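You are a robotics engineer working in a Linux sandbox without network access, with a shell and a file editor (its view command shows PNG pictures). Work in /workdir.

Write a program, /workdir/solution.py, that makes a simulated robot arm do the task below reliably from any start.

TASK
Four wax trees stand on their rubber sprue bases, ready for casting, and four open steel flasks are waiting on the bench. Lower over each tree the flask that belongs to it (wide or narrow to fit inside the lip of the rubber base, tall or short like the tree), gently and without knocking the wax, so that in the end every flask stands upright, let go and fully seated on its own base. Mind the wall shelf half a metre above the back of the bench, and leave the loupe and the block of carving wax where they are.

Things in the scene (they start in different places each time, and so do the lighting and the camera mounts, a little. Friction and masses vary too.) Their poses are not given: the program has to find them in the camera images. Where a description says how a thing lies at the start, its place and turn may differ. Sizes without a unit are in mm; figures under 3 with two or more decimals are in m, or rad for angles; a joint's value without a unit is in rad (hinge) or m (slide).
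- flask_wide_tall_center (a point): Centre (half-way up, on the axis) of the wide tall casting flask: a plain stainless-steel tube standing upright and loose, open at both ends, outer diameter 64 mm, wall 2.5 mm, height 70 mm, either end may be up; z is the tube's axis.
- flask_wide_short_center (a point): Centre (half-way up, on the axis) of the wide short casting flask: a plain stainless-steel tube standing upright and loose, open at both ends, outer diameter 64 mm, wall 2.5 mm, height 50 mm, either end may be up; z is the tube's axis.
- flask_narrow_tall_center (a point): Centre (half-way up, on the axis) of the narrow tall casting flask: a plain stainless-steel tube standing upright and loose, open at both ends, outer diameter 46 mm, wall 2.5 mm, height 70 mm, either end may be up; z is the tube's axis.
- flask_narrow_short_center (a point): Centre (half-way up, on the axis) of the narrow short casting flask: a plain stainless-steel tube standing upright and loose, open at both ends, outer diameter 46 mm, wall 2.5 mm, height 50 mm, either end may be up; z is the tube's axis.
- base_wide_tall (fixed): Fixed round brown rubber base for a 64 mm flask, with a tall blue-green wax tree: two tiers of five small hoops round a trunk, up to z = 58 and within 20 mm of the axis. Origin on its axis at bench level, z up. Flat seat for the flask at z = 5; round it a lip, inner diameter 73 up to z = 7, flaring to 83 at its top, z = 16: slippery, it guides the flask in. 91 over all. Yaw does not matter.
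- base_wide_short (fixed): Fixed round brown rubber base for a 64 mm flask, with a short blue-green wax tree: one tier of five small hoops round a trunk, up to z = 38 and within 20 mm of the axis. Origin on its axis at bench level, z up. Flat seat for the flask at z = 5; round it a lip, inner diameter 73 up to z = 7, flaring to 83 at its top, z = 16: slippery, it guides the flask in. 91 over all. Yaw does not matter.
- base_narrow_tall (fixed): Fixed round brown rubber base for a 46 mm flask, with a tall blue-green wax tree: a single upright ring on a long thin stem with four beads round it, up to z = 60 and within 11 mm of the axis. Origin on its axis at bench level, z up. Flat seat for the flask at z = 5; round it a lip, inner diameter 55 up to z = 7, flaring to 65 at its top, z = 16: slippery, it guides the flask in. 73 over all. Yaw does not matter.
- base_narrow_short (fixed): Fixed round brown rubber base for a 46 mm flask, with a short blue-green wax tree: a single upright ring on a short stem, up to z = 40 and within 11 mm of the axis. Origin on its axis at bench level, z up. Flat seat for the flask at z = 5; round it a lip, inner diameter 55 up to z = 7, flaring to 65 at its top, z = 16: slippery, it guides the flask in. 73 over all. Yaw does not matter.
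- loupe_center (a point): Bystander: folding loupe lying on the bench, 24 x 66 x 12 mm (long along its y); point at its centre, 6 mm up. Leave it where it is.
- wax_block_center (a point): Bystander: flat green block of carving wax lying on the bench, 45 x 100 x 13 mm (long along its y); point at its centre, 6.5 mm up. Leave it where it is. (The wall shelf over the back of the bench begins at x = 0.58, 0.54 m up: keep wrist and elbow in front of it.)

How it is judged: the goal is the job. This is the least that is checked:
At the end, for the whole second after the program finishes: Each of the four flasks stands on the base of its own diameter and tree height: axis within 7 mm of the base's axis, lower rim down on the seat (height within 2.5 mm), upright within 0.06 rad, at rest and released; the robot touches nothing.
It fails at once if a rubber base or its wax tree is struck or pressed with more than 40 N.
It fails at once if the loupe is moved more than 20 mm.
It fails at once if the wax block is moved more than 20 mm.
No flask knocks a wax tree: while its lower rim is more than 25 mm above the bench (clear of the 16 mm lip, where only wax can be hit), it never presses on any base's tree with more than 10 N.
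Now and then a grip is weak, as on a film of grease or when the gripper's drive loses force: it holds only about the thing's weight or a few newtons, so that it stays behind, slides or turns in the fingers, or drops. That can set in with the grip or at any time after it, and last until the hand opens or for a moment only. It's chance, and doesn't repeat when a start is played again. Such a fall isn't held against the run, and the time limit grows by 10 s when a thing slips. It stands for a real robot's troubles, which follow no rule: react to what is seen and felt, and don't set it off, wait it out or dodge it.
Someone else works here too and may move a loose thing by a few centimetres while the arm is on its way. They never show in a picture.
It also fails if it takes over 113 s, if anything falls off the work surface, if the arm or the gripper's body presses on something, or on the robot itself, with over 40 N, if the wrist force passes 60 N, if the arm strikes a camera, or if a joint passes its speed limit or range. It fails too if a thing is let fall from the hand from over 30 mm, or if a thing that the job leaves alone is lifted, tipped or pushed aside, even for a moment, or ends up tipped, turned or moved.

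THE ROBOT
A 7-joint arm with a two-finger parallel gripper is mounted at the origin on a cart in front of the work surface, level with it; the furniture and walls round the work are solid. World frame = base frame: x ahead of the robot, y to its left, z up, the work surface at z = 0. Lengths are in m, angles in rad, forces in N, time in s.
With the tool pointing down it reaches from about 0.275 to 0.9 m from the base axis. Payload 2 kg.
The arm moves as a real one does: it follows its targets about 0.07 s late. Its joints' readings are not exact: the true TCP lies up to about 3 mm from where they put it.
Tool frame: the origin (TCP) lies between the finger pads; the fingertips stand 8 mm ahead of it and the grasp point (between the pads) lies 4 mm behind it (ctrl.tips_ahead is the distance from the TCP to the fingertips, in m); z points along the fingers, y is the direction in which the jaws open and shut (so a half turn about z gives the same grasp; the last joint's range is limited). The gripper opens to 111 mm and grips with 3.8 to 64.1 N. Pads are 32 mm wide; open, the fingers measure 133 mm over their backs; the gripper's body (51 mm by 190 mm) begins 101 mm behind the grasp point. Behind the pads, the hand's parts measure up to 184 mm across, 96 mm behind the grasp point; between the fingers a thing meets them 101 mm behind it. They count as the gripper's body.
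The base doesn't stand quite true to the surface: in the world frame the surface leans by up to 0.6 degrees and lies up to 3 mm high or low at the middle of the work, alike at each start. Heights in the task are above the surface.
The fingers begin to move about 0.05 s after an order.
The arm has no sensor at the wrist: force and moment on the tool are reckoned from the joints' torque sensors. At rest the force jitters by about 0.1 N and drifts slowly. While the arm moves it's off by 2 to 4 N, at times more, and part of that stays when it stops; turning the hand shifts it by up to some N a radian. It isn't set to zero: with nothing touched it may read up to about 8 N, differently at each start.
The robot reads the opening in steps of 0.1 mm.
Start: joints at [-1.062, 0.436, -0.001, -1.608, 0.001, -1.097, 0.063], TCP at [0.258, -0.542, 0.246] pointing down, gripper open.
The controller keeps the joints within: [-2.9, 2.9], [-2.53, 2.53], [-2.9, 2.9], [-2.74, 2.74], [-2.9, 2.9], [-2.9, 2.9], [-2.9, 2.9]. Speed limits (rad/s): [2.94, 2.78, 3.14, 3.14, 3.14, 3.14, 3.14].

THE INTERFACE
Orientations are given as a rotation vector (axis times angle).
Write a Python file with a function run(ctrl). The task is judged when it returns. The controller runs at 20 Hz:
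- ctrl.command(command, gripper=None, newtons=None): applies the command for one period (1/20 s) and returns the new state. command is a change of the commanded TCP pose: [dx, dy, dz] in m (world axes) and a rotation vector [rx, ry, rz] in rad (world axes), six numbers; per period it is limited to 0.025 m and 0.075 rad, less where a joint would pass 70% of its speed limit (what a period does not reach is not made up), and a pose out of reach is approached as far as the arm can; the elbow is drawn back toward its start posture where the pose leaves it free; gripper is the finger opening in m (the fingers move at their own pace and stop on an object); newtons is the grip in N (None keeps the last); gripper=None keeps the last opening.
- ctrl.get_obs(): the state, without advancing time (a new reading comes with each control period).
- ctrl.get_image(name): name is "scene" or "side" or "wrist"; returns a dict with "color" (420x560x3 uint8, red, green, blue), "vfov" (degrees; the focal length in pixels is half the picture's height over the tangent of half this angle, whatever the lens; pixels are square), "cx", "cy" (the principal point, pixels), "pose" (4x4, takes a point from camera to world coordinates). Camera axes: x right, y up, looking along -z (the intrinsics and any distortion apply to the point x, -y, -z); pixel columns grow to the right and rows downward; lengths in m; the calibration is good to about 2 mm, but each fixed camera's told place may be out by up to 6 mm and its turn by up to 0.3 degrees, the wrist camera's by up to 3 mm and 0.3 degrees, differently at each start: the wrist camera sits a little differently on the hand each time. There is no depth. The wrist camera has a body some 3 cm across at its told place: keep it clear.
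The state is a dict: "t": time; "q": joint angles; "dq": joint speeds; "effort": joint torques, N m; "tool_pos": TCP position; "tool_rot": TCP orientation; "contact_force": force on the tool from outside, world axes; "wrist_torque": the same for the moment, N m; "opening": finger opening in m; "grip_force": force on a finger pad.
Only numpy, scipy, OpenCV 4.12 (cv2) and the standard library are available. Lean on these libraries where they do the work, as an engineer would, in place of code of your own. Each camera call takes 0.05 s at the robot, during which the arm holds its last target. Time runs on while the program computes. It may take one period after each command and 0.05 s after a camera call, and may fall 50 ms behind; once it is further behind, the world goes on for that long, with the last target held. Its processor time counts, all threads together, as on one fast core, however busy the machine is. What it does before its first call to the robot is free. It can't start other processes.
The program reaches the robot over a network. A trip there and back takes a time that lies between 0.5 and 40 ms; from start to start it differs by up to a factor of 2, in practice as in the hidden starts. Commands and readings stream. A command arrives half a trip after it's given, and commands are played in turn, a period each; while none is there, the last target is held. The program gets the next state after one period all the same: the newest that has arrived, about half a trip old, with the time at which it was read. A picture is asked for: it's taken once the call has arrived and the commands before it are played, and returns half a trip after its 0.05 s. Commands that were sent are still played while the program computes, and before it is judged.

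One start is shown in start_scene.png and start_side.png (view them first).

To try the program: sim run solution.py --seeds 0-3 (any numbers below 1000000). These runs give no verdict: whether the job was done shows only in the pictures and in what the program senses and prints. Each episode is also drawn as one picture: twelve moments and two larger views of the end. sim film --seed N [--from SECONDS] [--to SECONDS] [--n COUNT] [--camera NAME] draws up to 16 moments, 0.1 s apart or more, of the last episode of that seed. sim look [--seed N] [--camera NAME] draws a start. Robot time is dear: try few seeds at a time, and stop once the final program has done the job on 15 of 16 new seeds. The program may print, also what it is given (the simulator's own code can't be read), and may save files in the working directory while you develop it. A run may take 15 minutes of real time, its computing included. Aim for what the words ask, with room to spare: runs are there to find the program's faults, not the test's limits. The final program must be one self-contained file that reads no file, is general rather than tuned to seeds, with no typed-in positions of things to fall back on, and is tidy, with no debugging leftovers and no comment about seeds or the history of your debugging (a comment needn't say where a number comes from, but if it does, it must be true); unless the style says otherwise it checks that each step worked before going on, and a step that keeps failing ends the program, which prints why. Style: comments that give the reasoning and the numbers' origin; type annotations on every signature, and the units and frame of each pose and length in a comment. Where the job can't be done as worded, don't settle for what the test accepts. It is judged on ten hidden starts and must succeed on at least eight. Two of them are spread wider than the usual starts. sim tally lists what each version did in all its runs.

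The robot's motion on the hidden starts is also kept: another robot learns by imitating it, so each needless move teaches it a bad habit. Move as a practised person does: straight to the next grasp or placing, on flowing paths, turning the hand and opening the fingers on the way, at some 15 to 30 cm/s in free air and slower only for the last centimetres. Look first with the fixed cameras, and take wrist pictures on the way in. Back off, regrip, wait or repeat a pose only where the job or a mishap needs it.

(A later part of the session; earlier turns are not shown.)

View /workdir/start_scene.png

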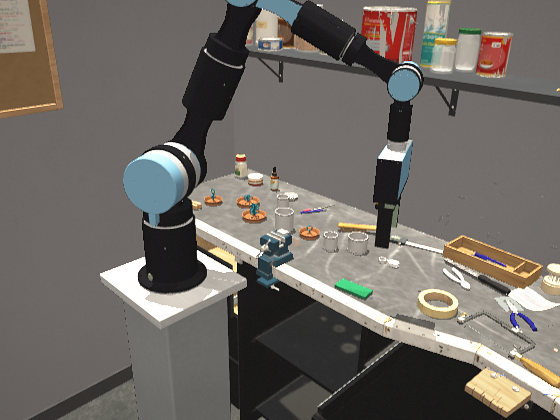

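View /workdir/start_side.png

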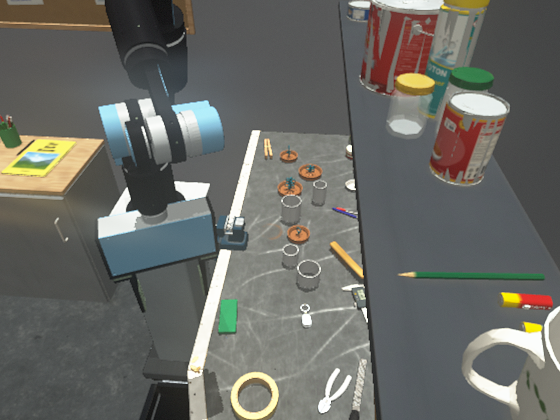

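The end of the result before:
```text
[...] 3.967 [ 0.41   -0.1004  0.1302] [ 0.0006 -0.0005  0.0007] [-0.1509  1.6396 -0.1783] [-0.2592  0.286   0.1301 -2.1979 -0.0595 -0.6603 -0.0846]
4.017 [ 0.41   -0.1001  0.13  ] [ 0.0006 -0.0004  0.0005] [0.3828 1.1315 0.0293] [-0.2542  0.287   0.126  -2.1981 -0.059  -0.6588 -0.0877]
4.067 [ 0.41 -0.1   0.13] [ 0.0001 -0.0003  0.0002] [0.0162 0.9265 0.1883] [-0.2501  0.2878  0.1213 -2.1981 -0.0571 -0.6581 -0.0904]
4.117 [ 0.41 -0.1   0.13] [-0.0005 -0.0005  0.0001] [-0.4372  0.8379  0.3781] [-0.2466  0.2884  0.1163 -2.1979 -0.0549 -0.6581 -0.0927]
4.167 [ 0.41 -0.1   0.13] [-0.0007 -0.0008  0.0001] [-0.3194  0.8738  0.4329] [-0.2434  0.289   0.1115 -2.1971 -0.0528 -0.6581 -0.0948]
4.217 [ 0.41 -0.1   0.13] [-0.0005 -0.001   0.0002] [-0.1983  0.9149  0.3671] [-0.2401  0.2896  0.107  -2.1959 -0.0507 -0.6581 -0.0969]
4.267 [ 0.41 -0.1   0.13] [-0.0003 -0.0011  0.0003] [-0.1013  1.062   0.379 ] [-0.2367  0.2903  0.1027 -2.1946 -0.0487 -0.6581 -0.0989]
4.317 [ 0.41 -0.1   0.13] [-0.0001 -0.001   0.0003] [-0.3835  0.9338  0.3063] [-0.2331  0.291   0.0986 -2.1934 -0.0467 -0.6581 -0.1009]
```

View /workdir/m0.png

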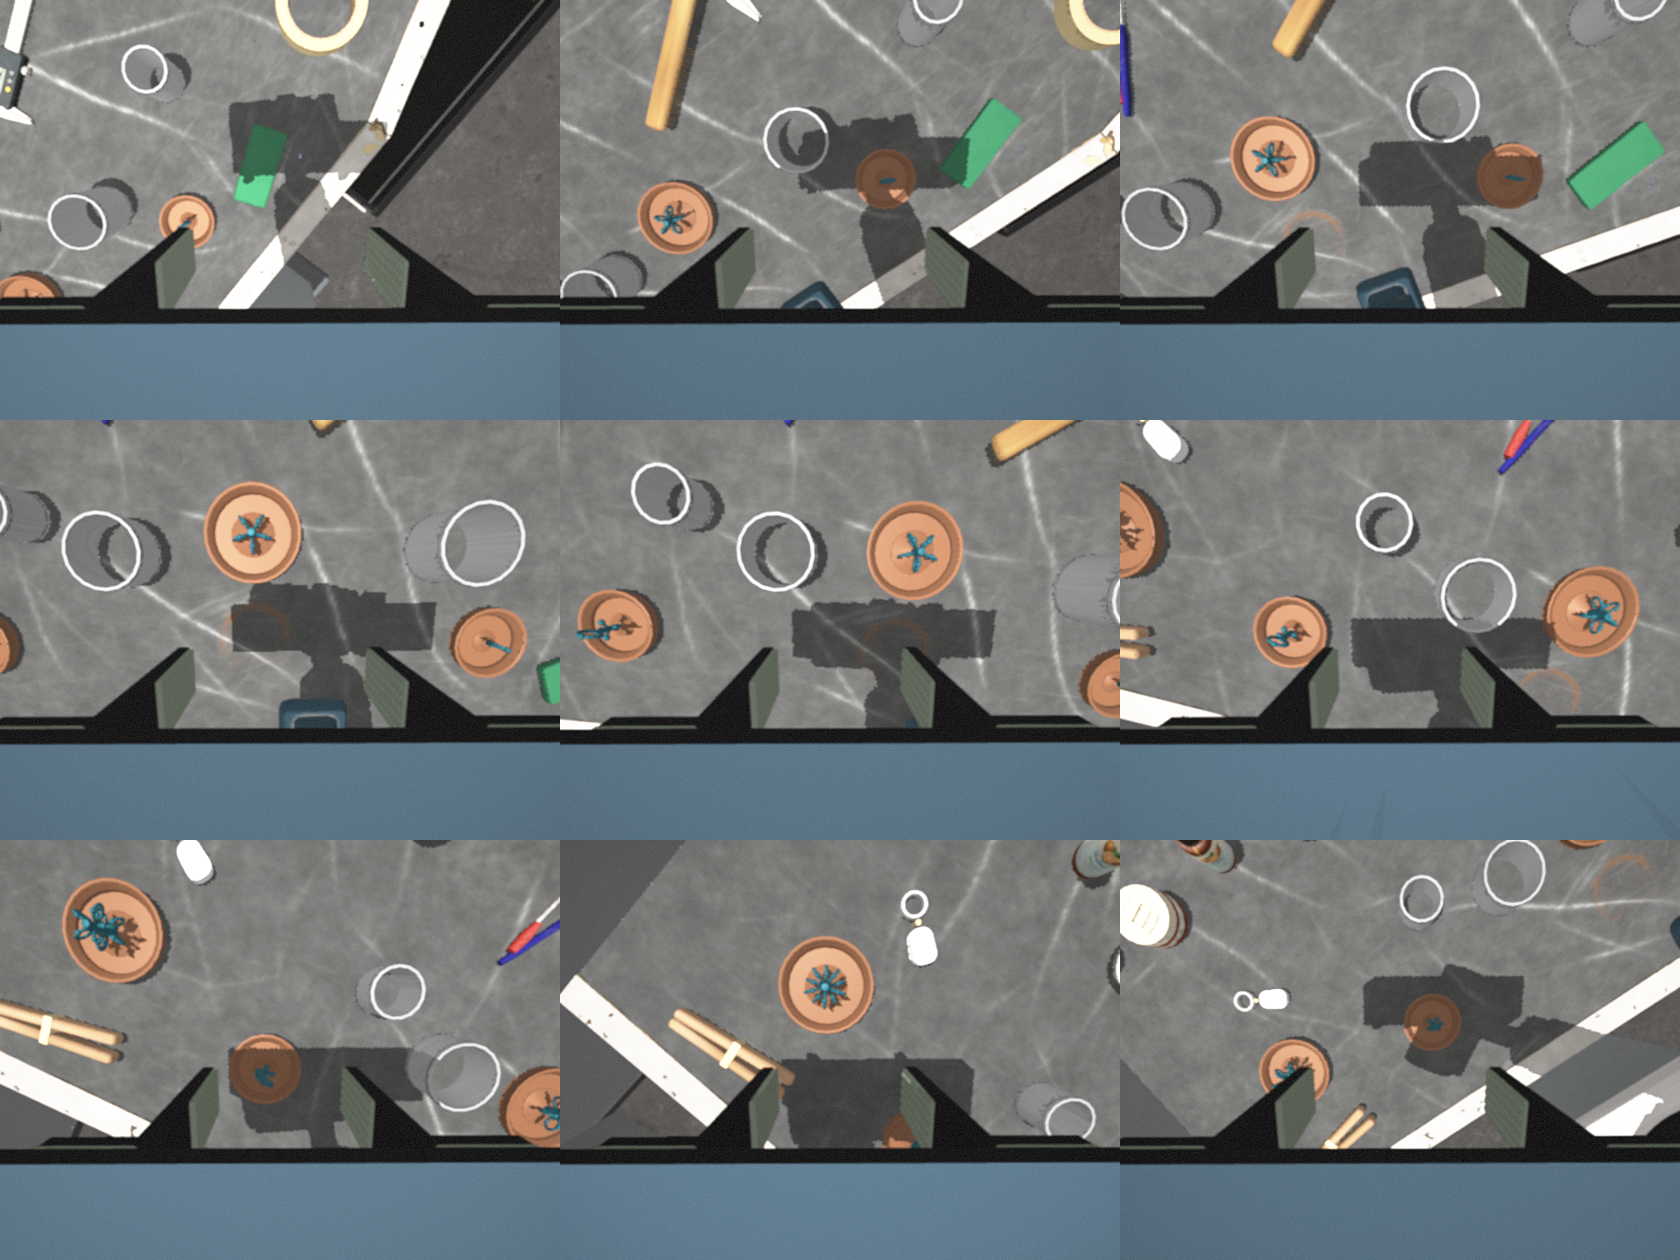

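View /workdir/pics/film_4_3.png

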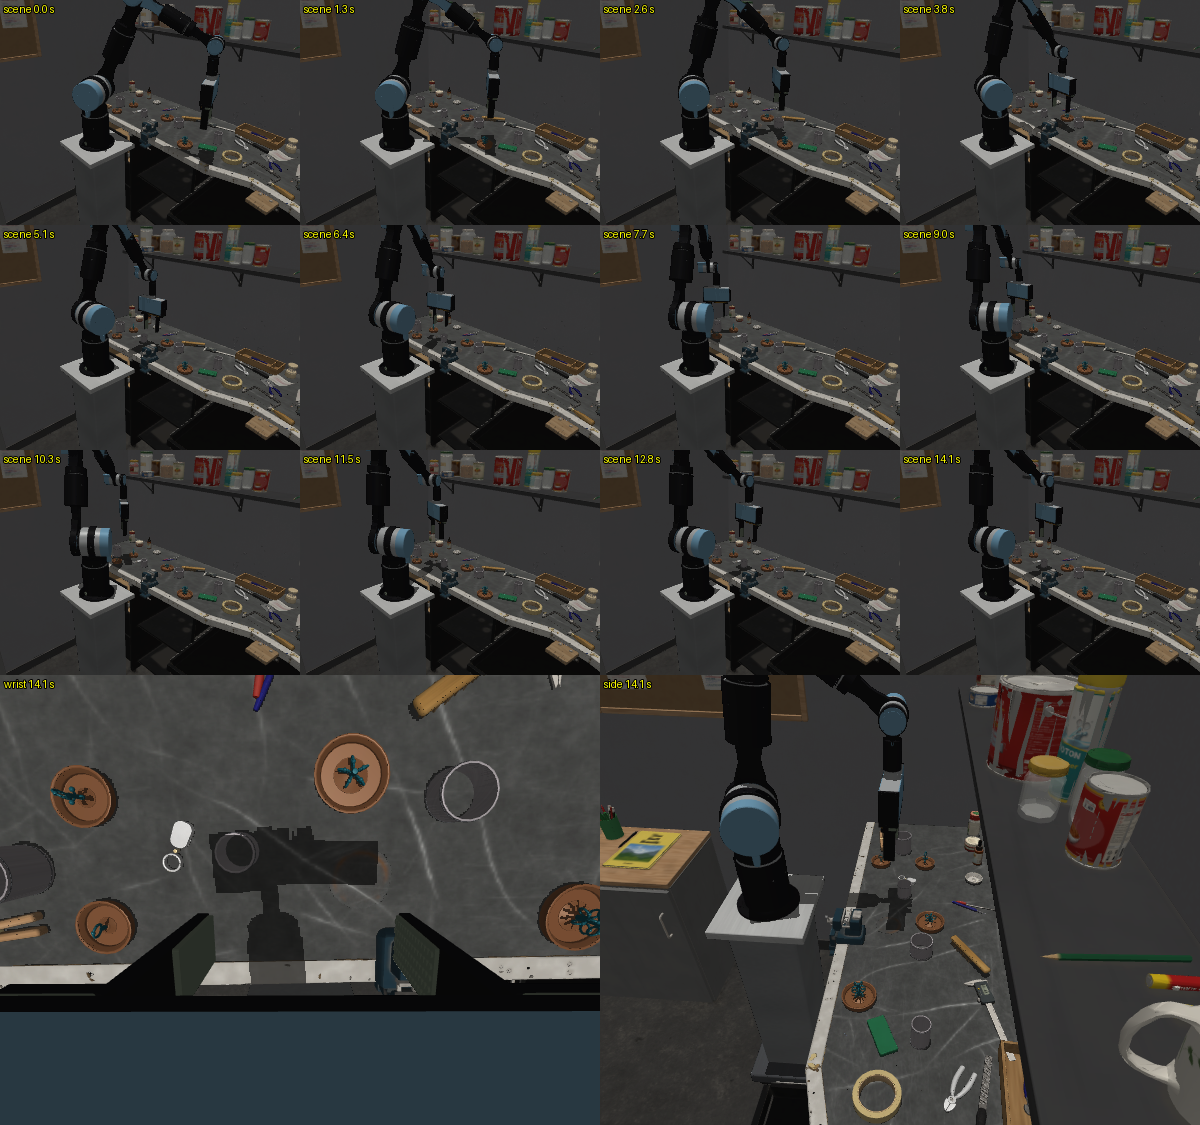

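```bash
cd /workdir; cat > kin.py <<'E'
import numpy as np,pickle
from scipy.spatial.transform import Rotation as R
from scipy.optimize import least_squares
np.set_printoptions(precision=4,suppress=True,linewidth=200)
log,ims=pickle.load(open('data/s0.pkl','rb'))
Q=np.array([o['q'] for _,_,o in log]);P=np.array([o['tool_pos'] for _,_,o in log]);RR=R.from_rotvec([o['tool_rot'] for _,_,o in log])
import itertools
def frames(q,s):
    out=[];r=R.identity()
    for i in range(7):
        ax=np.array([0,0,1.]) if i%2==0 else np.array([0,1.,0])
        r=r*R.from_rotvec(np.outer(q[:,i]*s[i],ax)); out.append(r)
    return out
best=[]
for s in itertools.product([1,-1],repeat=5):
    s=(1,1)+s
    F=frames(Q,s); d=F[-1].inv()*RR; m=d.mean(); best.append(((d*m.inv()).magnitude().max(),s,m.as_rotvec()))
best.sort(key=lambda x:x[0]);print(best[:2])
s=best[0][1];F=frames(Q,s)
A=np.concatenate([np.tile([0,0,1.],(len(Q),1))[:,:,None]]+[F[i].as_matrix()[:,:,[1,2]] for i in (2,4)]+[F[0].as_matrix()[:,:,[1]],F[6].as_matrix()[:,:,[2]]],axis=2).reshape(-1,7)
x,res,rk,sv=np.linalg.lstsq(A,P.ravel(),rcond=None);print(x,np.abs(A@x-P.ravel()).max(),sv)
E
python3 kin.py; python3 -c "
import cv2,numpy as np,pickle
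rows=[]
for k in (0,1):
  log,ims=pickle.load(open(f'data/s{k}.pkl','rb'))
  a=cv2.resize(ims[0]['color'][160:300,185:425,::-1],None,fx=4,fy=4,interpolation=cv2.INTER_CUBIC)
  b=cv2.resize(ims[1]['color'][125:365,230:370,::-1],None,fx=4,fy=4,interpolation=cv2.INTER_CUBIC)
  rows.append(np.hstack([a,np.rot90(b)]))
cv2.imwrite('m0.png',np.vstack(rows))
"
```

View /workdir/m0.png

```text
[(np.float64(1.4659032034547777e-15), (1, 1, 1, -1, 1, -1, 1), array([ 0.    , -0.    ,  3.1416])), (np.float64(0.1845271708198927), (1, 1, 1, -1, -1, -1, 1), array([ 0.0273, -0.0372,  3.1163]))]
[ 0.3076 -0.078   0.5282 -0.05    0.4222  0.09    0.3473] 9.43689570931383e-16 [28.4297 26.7534 12.2621  2.1205  0.9602  0.4806  0.0127]
```

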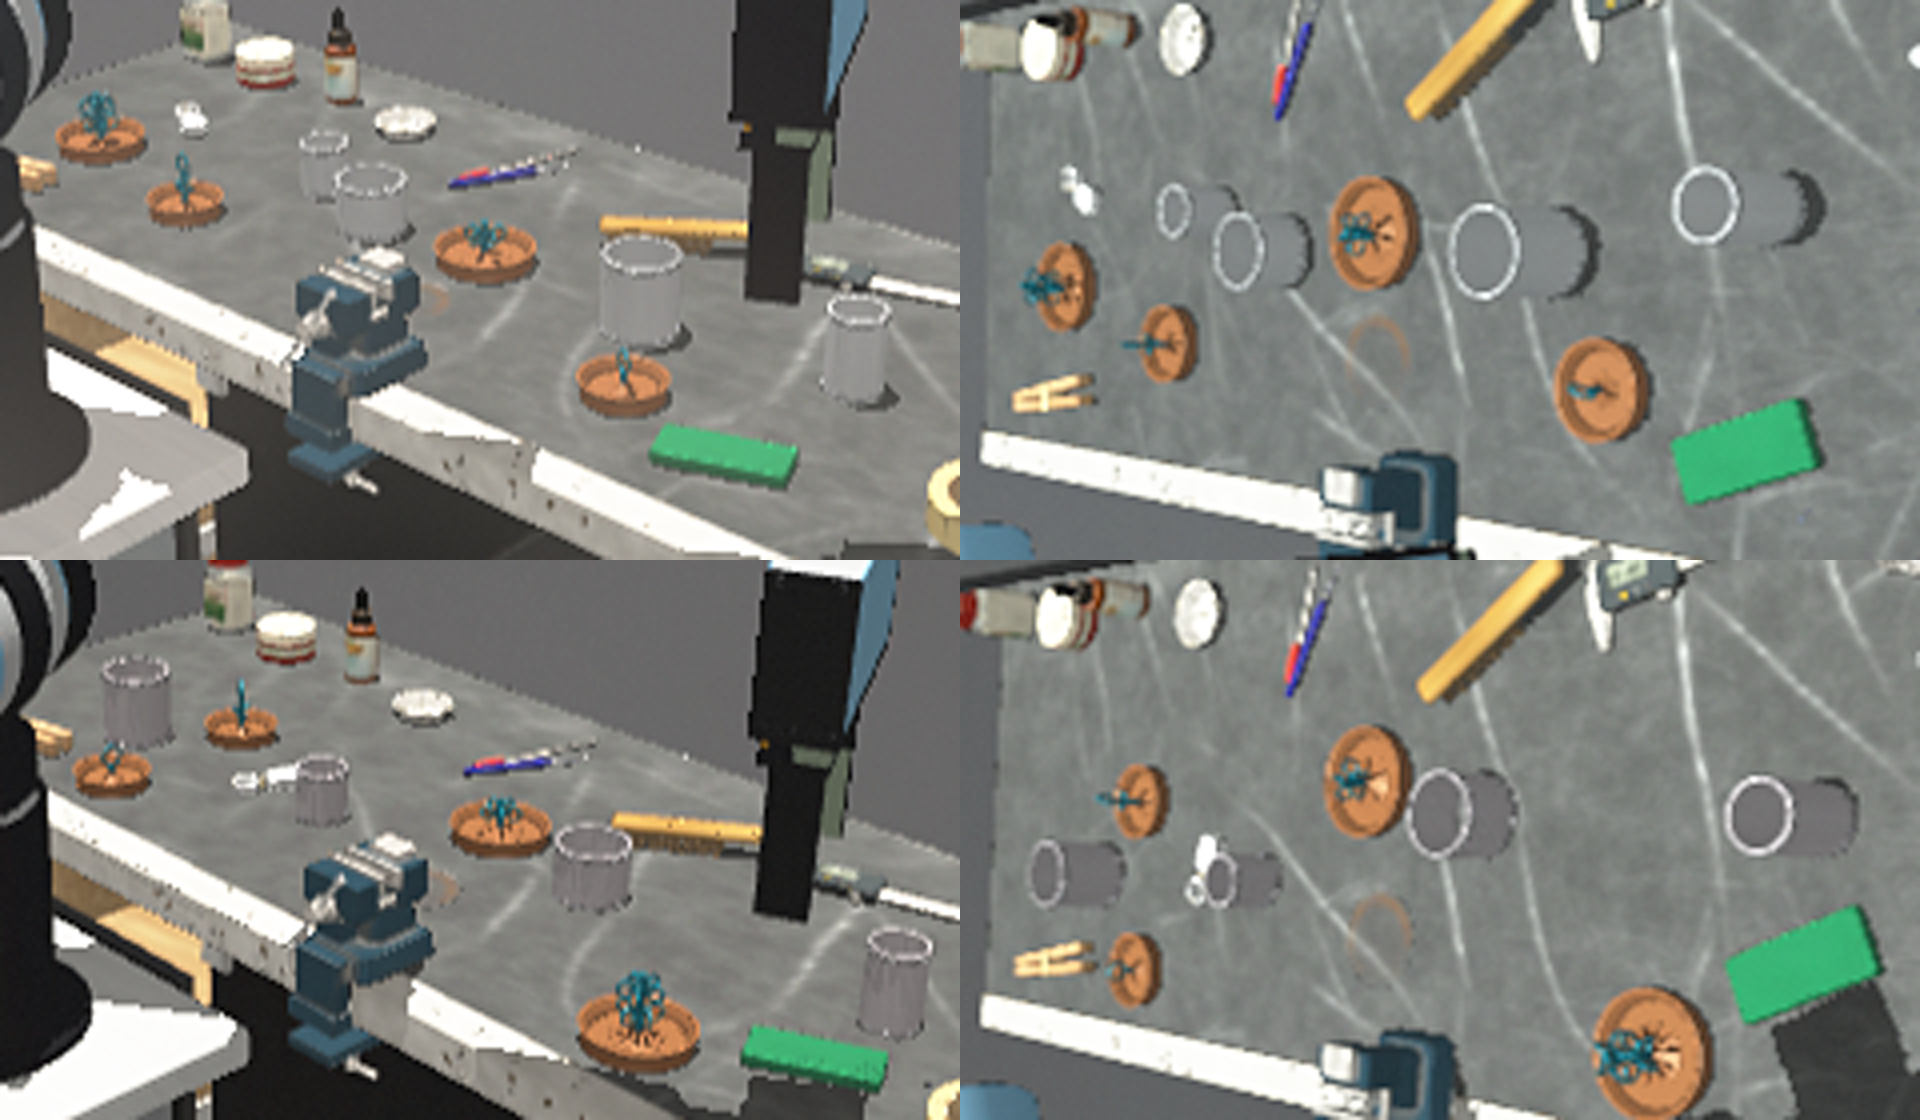

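```bash
cd /workdir; python3 -c "
import cv2,numpy as np,pickle
log,ims=pickle.load(open(f'data/s0.pkl','rb'))
W=[i for i in ims if i['name']=='wrist']
a=cv2.resize(W[4]['color'][50:290,40:540,::-1],None,fx=3.5,fy=3.5,interpolation=cv2.INTER_CUBIC)
b=cv2.resize(W[7]['color'][30:290,40:540,::-1],None,fx=3.5,fy=3.5,interpolation=cv2.INTER_CUBIC)
cv2.imwrite('m0.png',np.vstack([a,b]))
l=cv2.imread('pics/look_2.png')[...,::-1].astype(int); print(np.abs(l-ims[1]['color']).mean())
log,ims=pickle.load(open(f'data/s1.pkl','rb'))
W=[i for i in ims if i['name']=='wrist']
I=[i['color'][:320,:,::-1] for i in W][2:11]
cv2.imwrite(f'm1.png',np.vstack([np.hstack(I[j:j+3]) for j in (0,3,6)]))
"
mkdir -p looks; time (for s in $(seq 0 39); do for c in scene side; do f=$(sim look --seed $s --camera $c | sed 's/picture: //'); cp $f looks/${c}_$s.png; done; done); ls looks | wc -l
```

View /workdir/m0.png

View /workdir/m1.png

```text
0.9823100907029478
80

real	2m55.263s
user	0m2.009s
sys	0m0.469s
```

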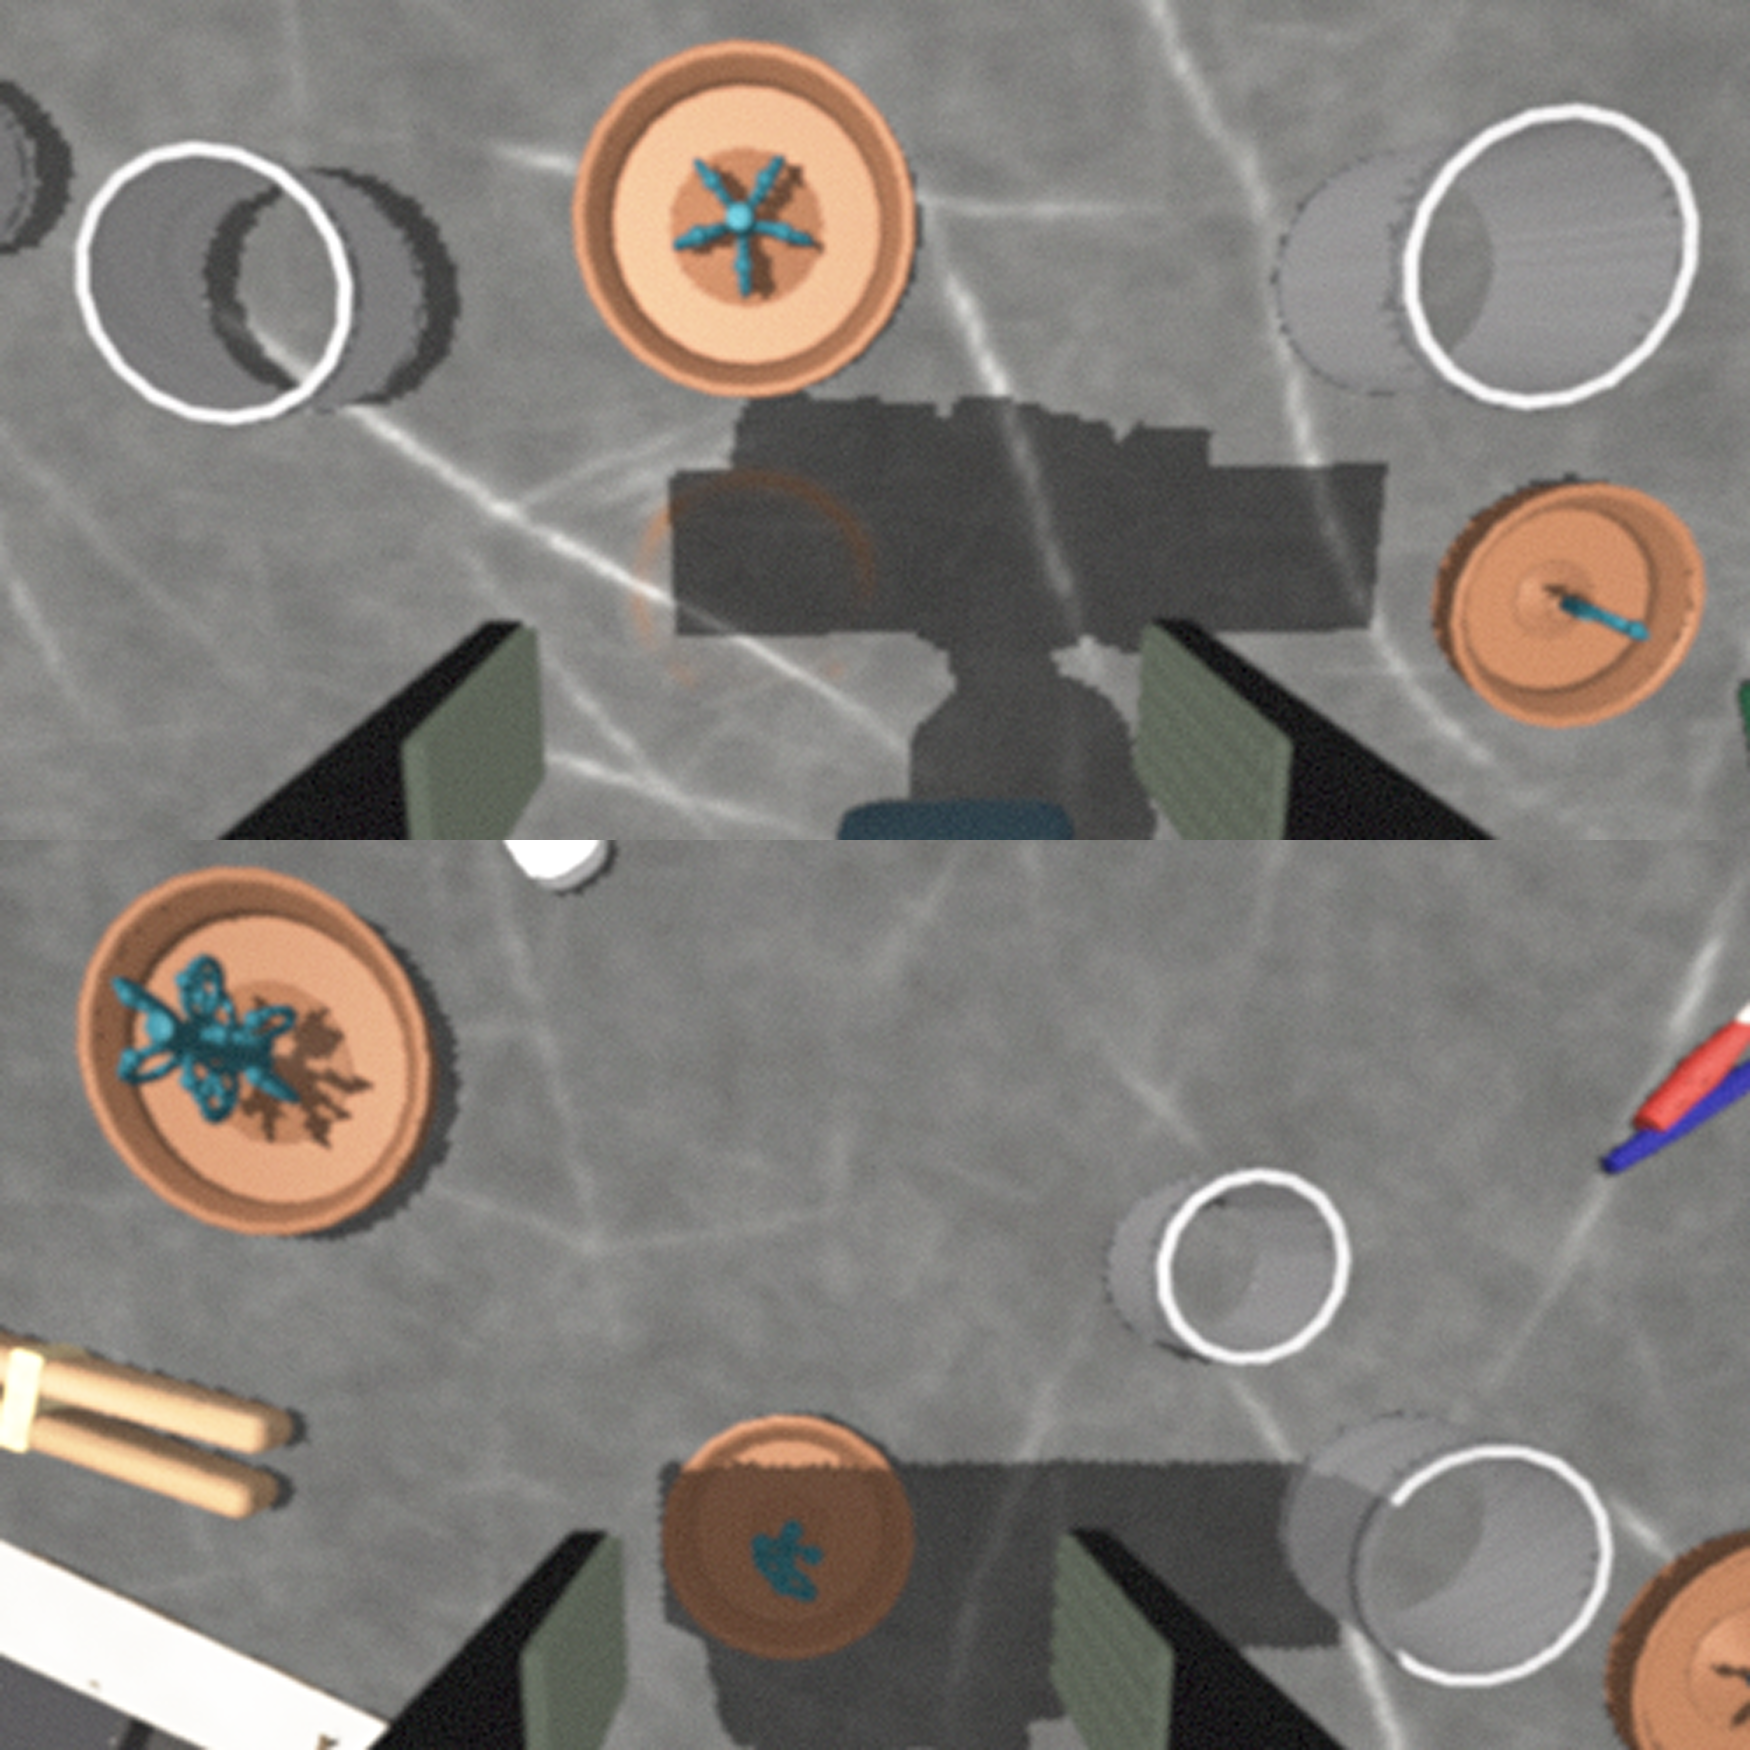

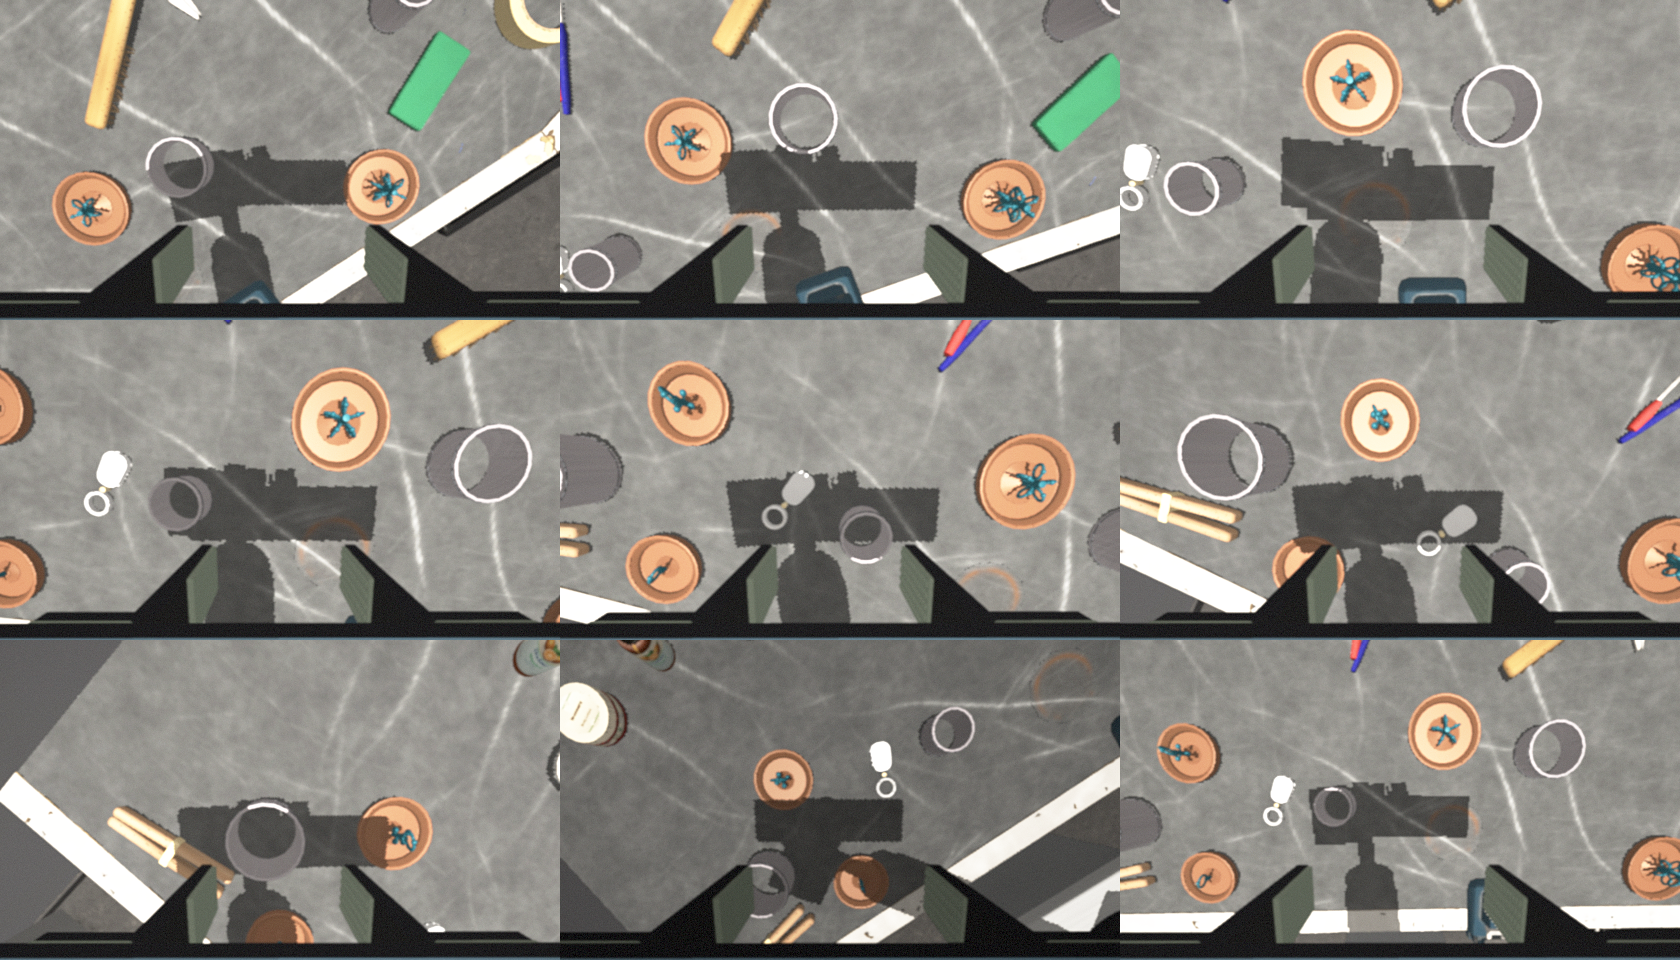

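```bash
cd /workdir; python3 -c "
import cv2,numpy as np,pickle
def crop(k,i,x,y):
    log,ims=pickle.load(open(f'data/s{k}.pkl','rb'))
    W=[i for i in ims if i['name']=='wrist']
    c=W[i]['color'][y-50:y+50,x-50:x+50,::-1].astype(float)
    print(c[50,::3,1])
    return cv2.resize(np.clip((c-40)*2.2,0,255).astype('uint8'),None,fx=5,fy=5,interpolation=cv2.INTER_CUBIC)
cv2.imwrite('m0.png',np.vstack([np.hstack([crop(1,2,178,168),crop(1,5,180,184),crop(1,6,305,214)]),np.hstack([crop(1,8,265,200),crop(1,10,215,166),crop(0,2,236,140)])]))
"
```

View /workdir/m0.png

```text
[157. 148. 158. 162. 159. 156. 239. 155. 117. 117. 114. 117.  95.  75.
  80.  81.  91.  84.  78.  74.  80.  75.  71.  65.  76.  99. 110. 116.
 113.  68.  69.  71.  72.  73.]
[159. 159. 162. 173. 167. 171. 148. 120. 119. 117. 120. 120. 117. 113.
  75.  77.  81.  80.  70.  74.  72.  69.  74. 126. 102. 119. 122.  84.
  74.  74.  69.  72.  79.  79.]
[ 66.  76.  79.  78.  76.  75.  77.  79.  83. 134.  80.  79.  77.  78.
  78.  80.  77.  69.  74.  77.  76.  86. 119. 119. 122. 137.  85.  77.
  75.  72.  83.  91. 114. 101.]
[ 79.  78.  70.  77. 136. 115. 116. 118. 107.  81.  83.  80.  76.  75.
  74.  69.  74.  76.  73.  70.  72.  72.  79.  81.  78.  72.  95. 119.
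 113. 130.  92.  79.  79.  78.]
[169. 170. 157. 149. 154. 170. 165. 155. 125.  82. 123. 114. 117.  96.
  68.  78.  72.  64.  65.  71.  68.  72. 123. 106.  70.  69.  69.  70.
  69.  67.  64.  71.  73.  76.]
[154. 158. 155. 161. 168. 166. 246. 140. 126. 122. 120.  84.  76.  69.
  98. 116. 120. 125. 123.  74.  66.  68.  70.  62.  65.  62.  68. 125.
  66.  64.  59.  71.  61.  64.]
```

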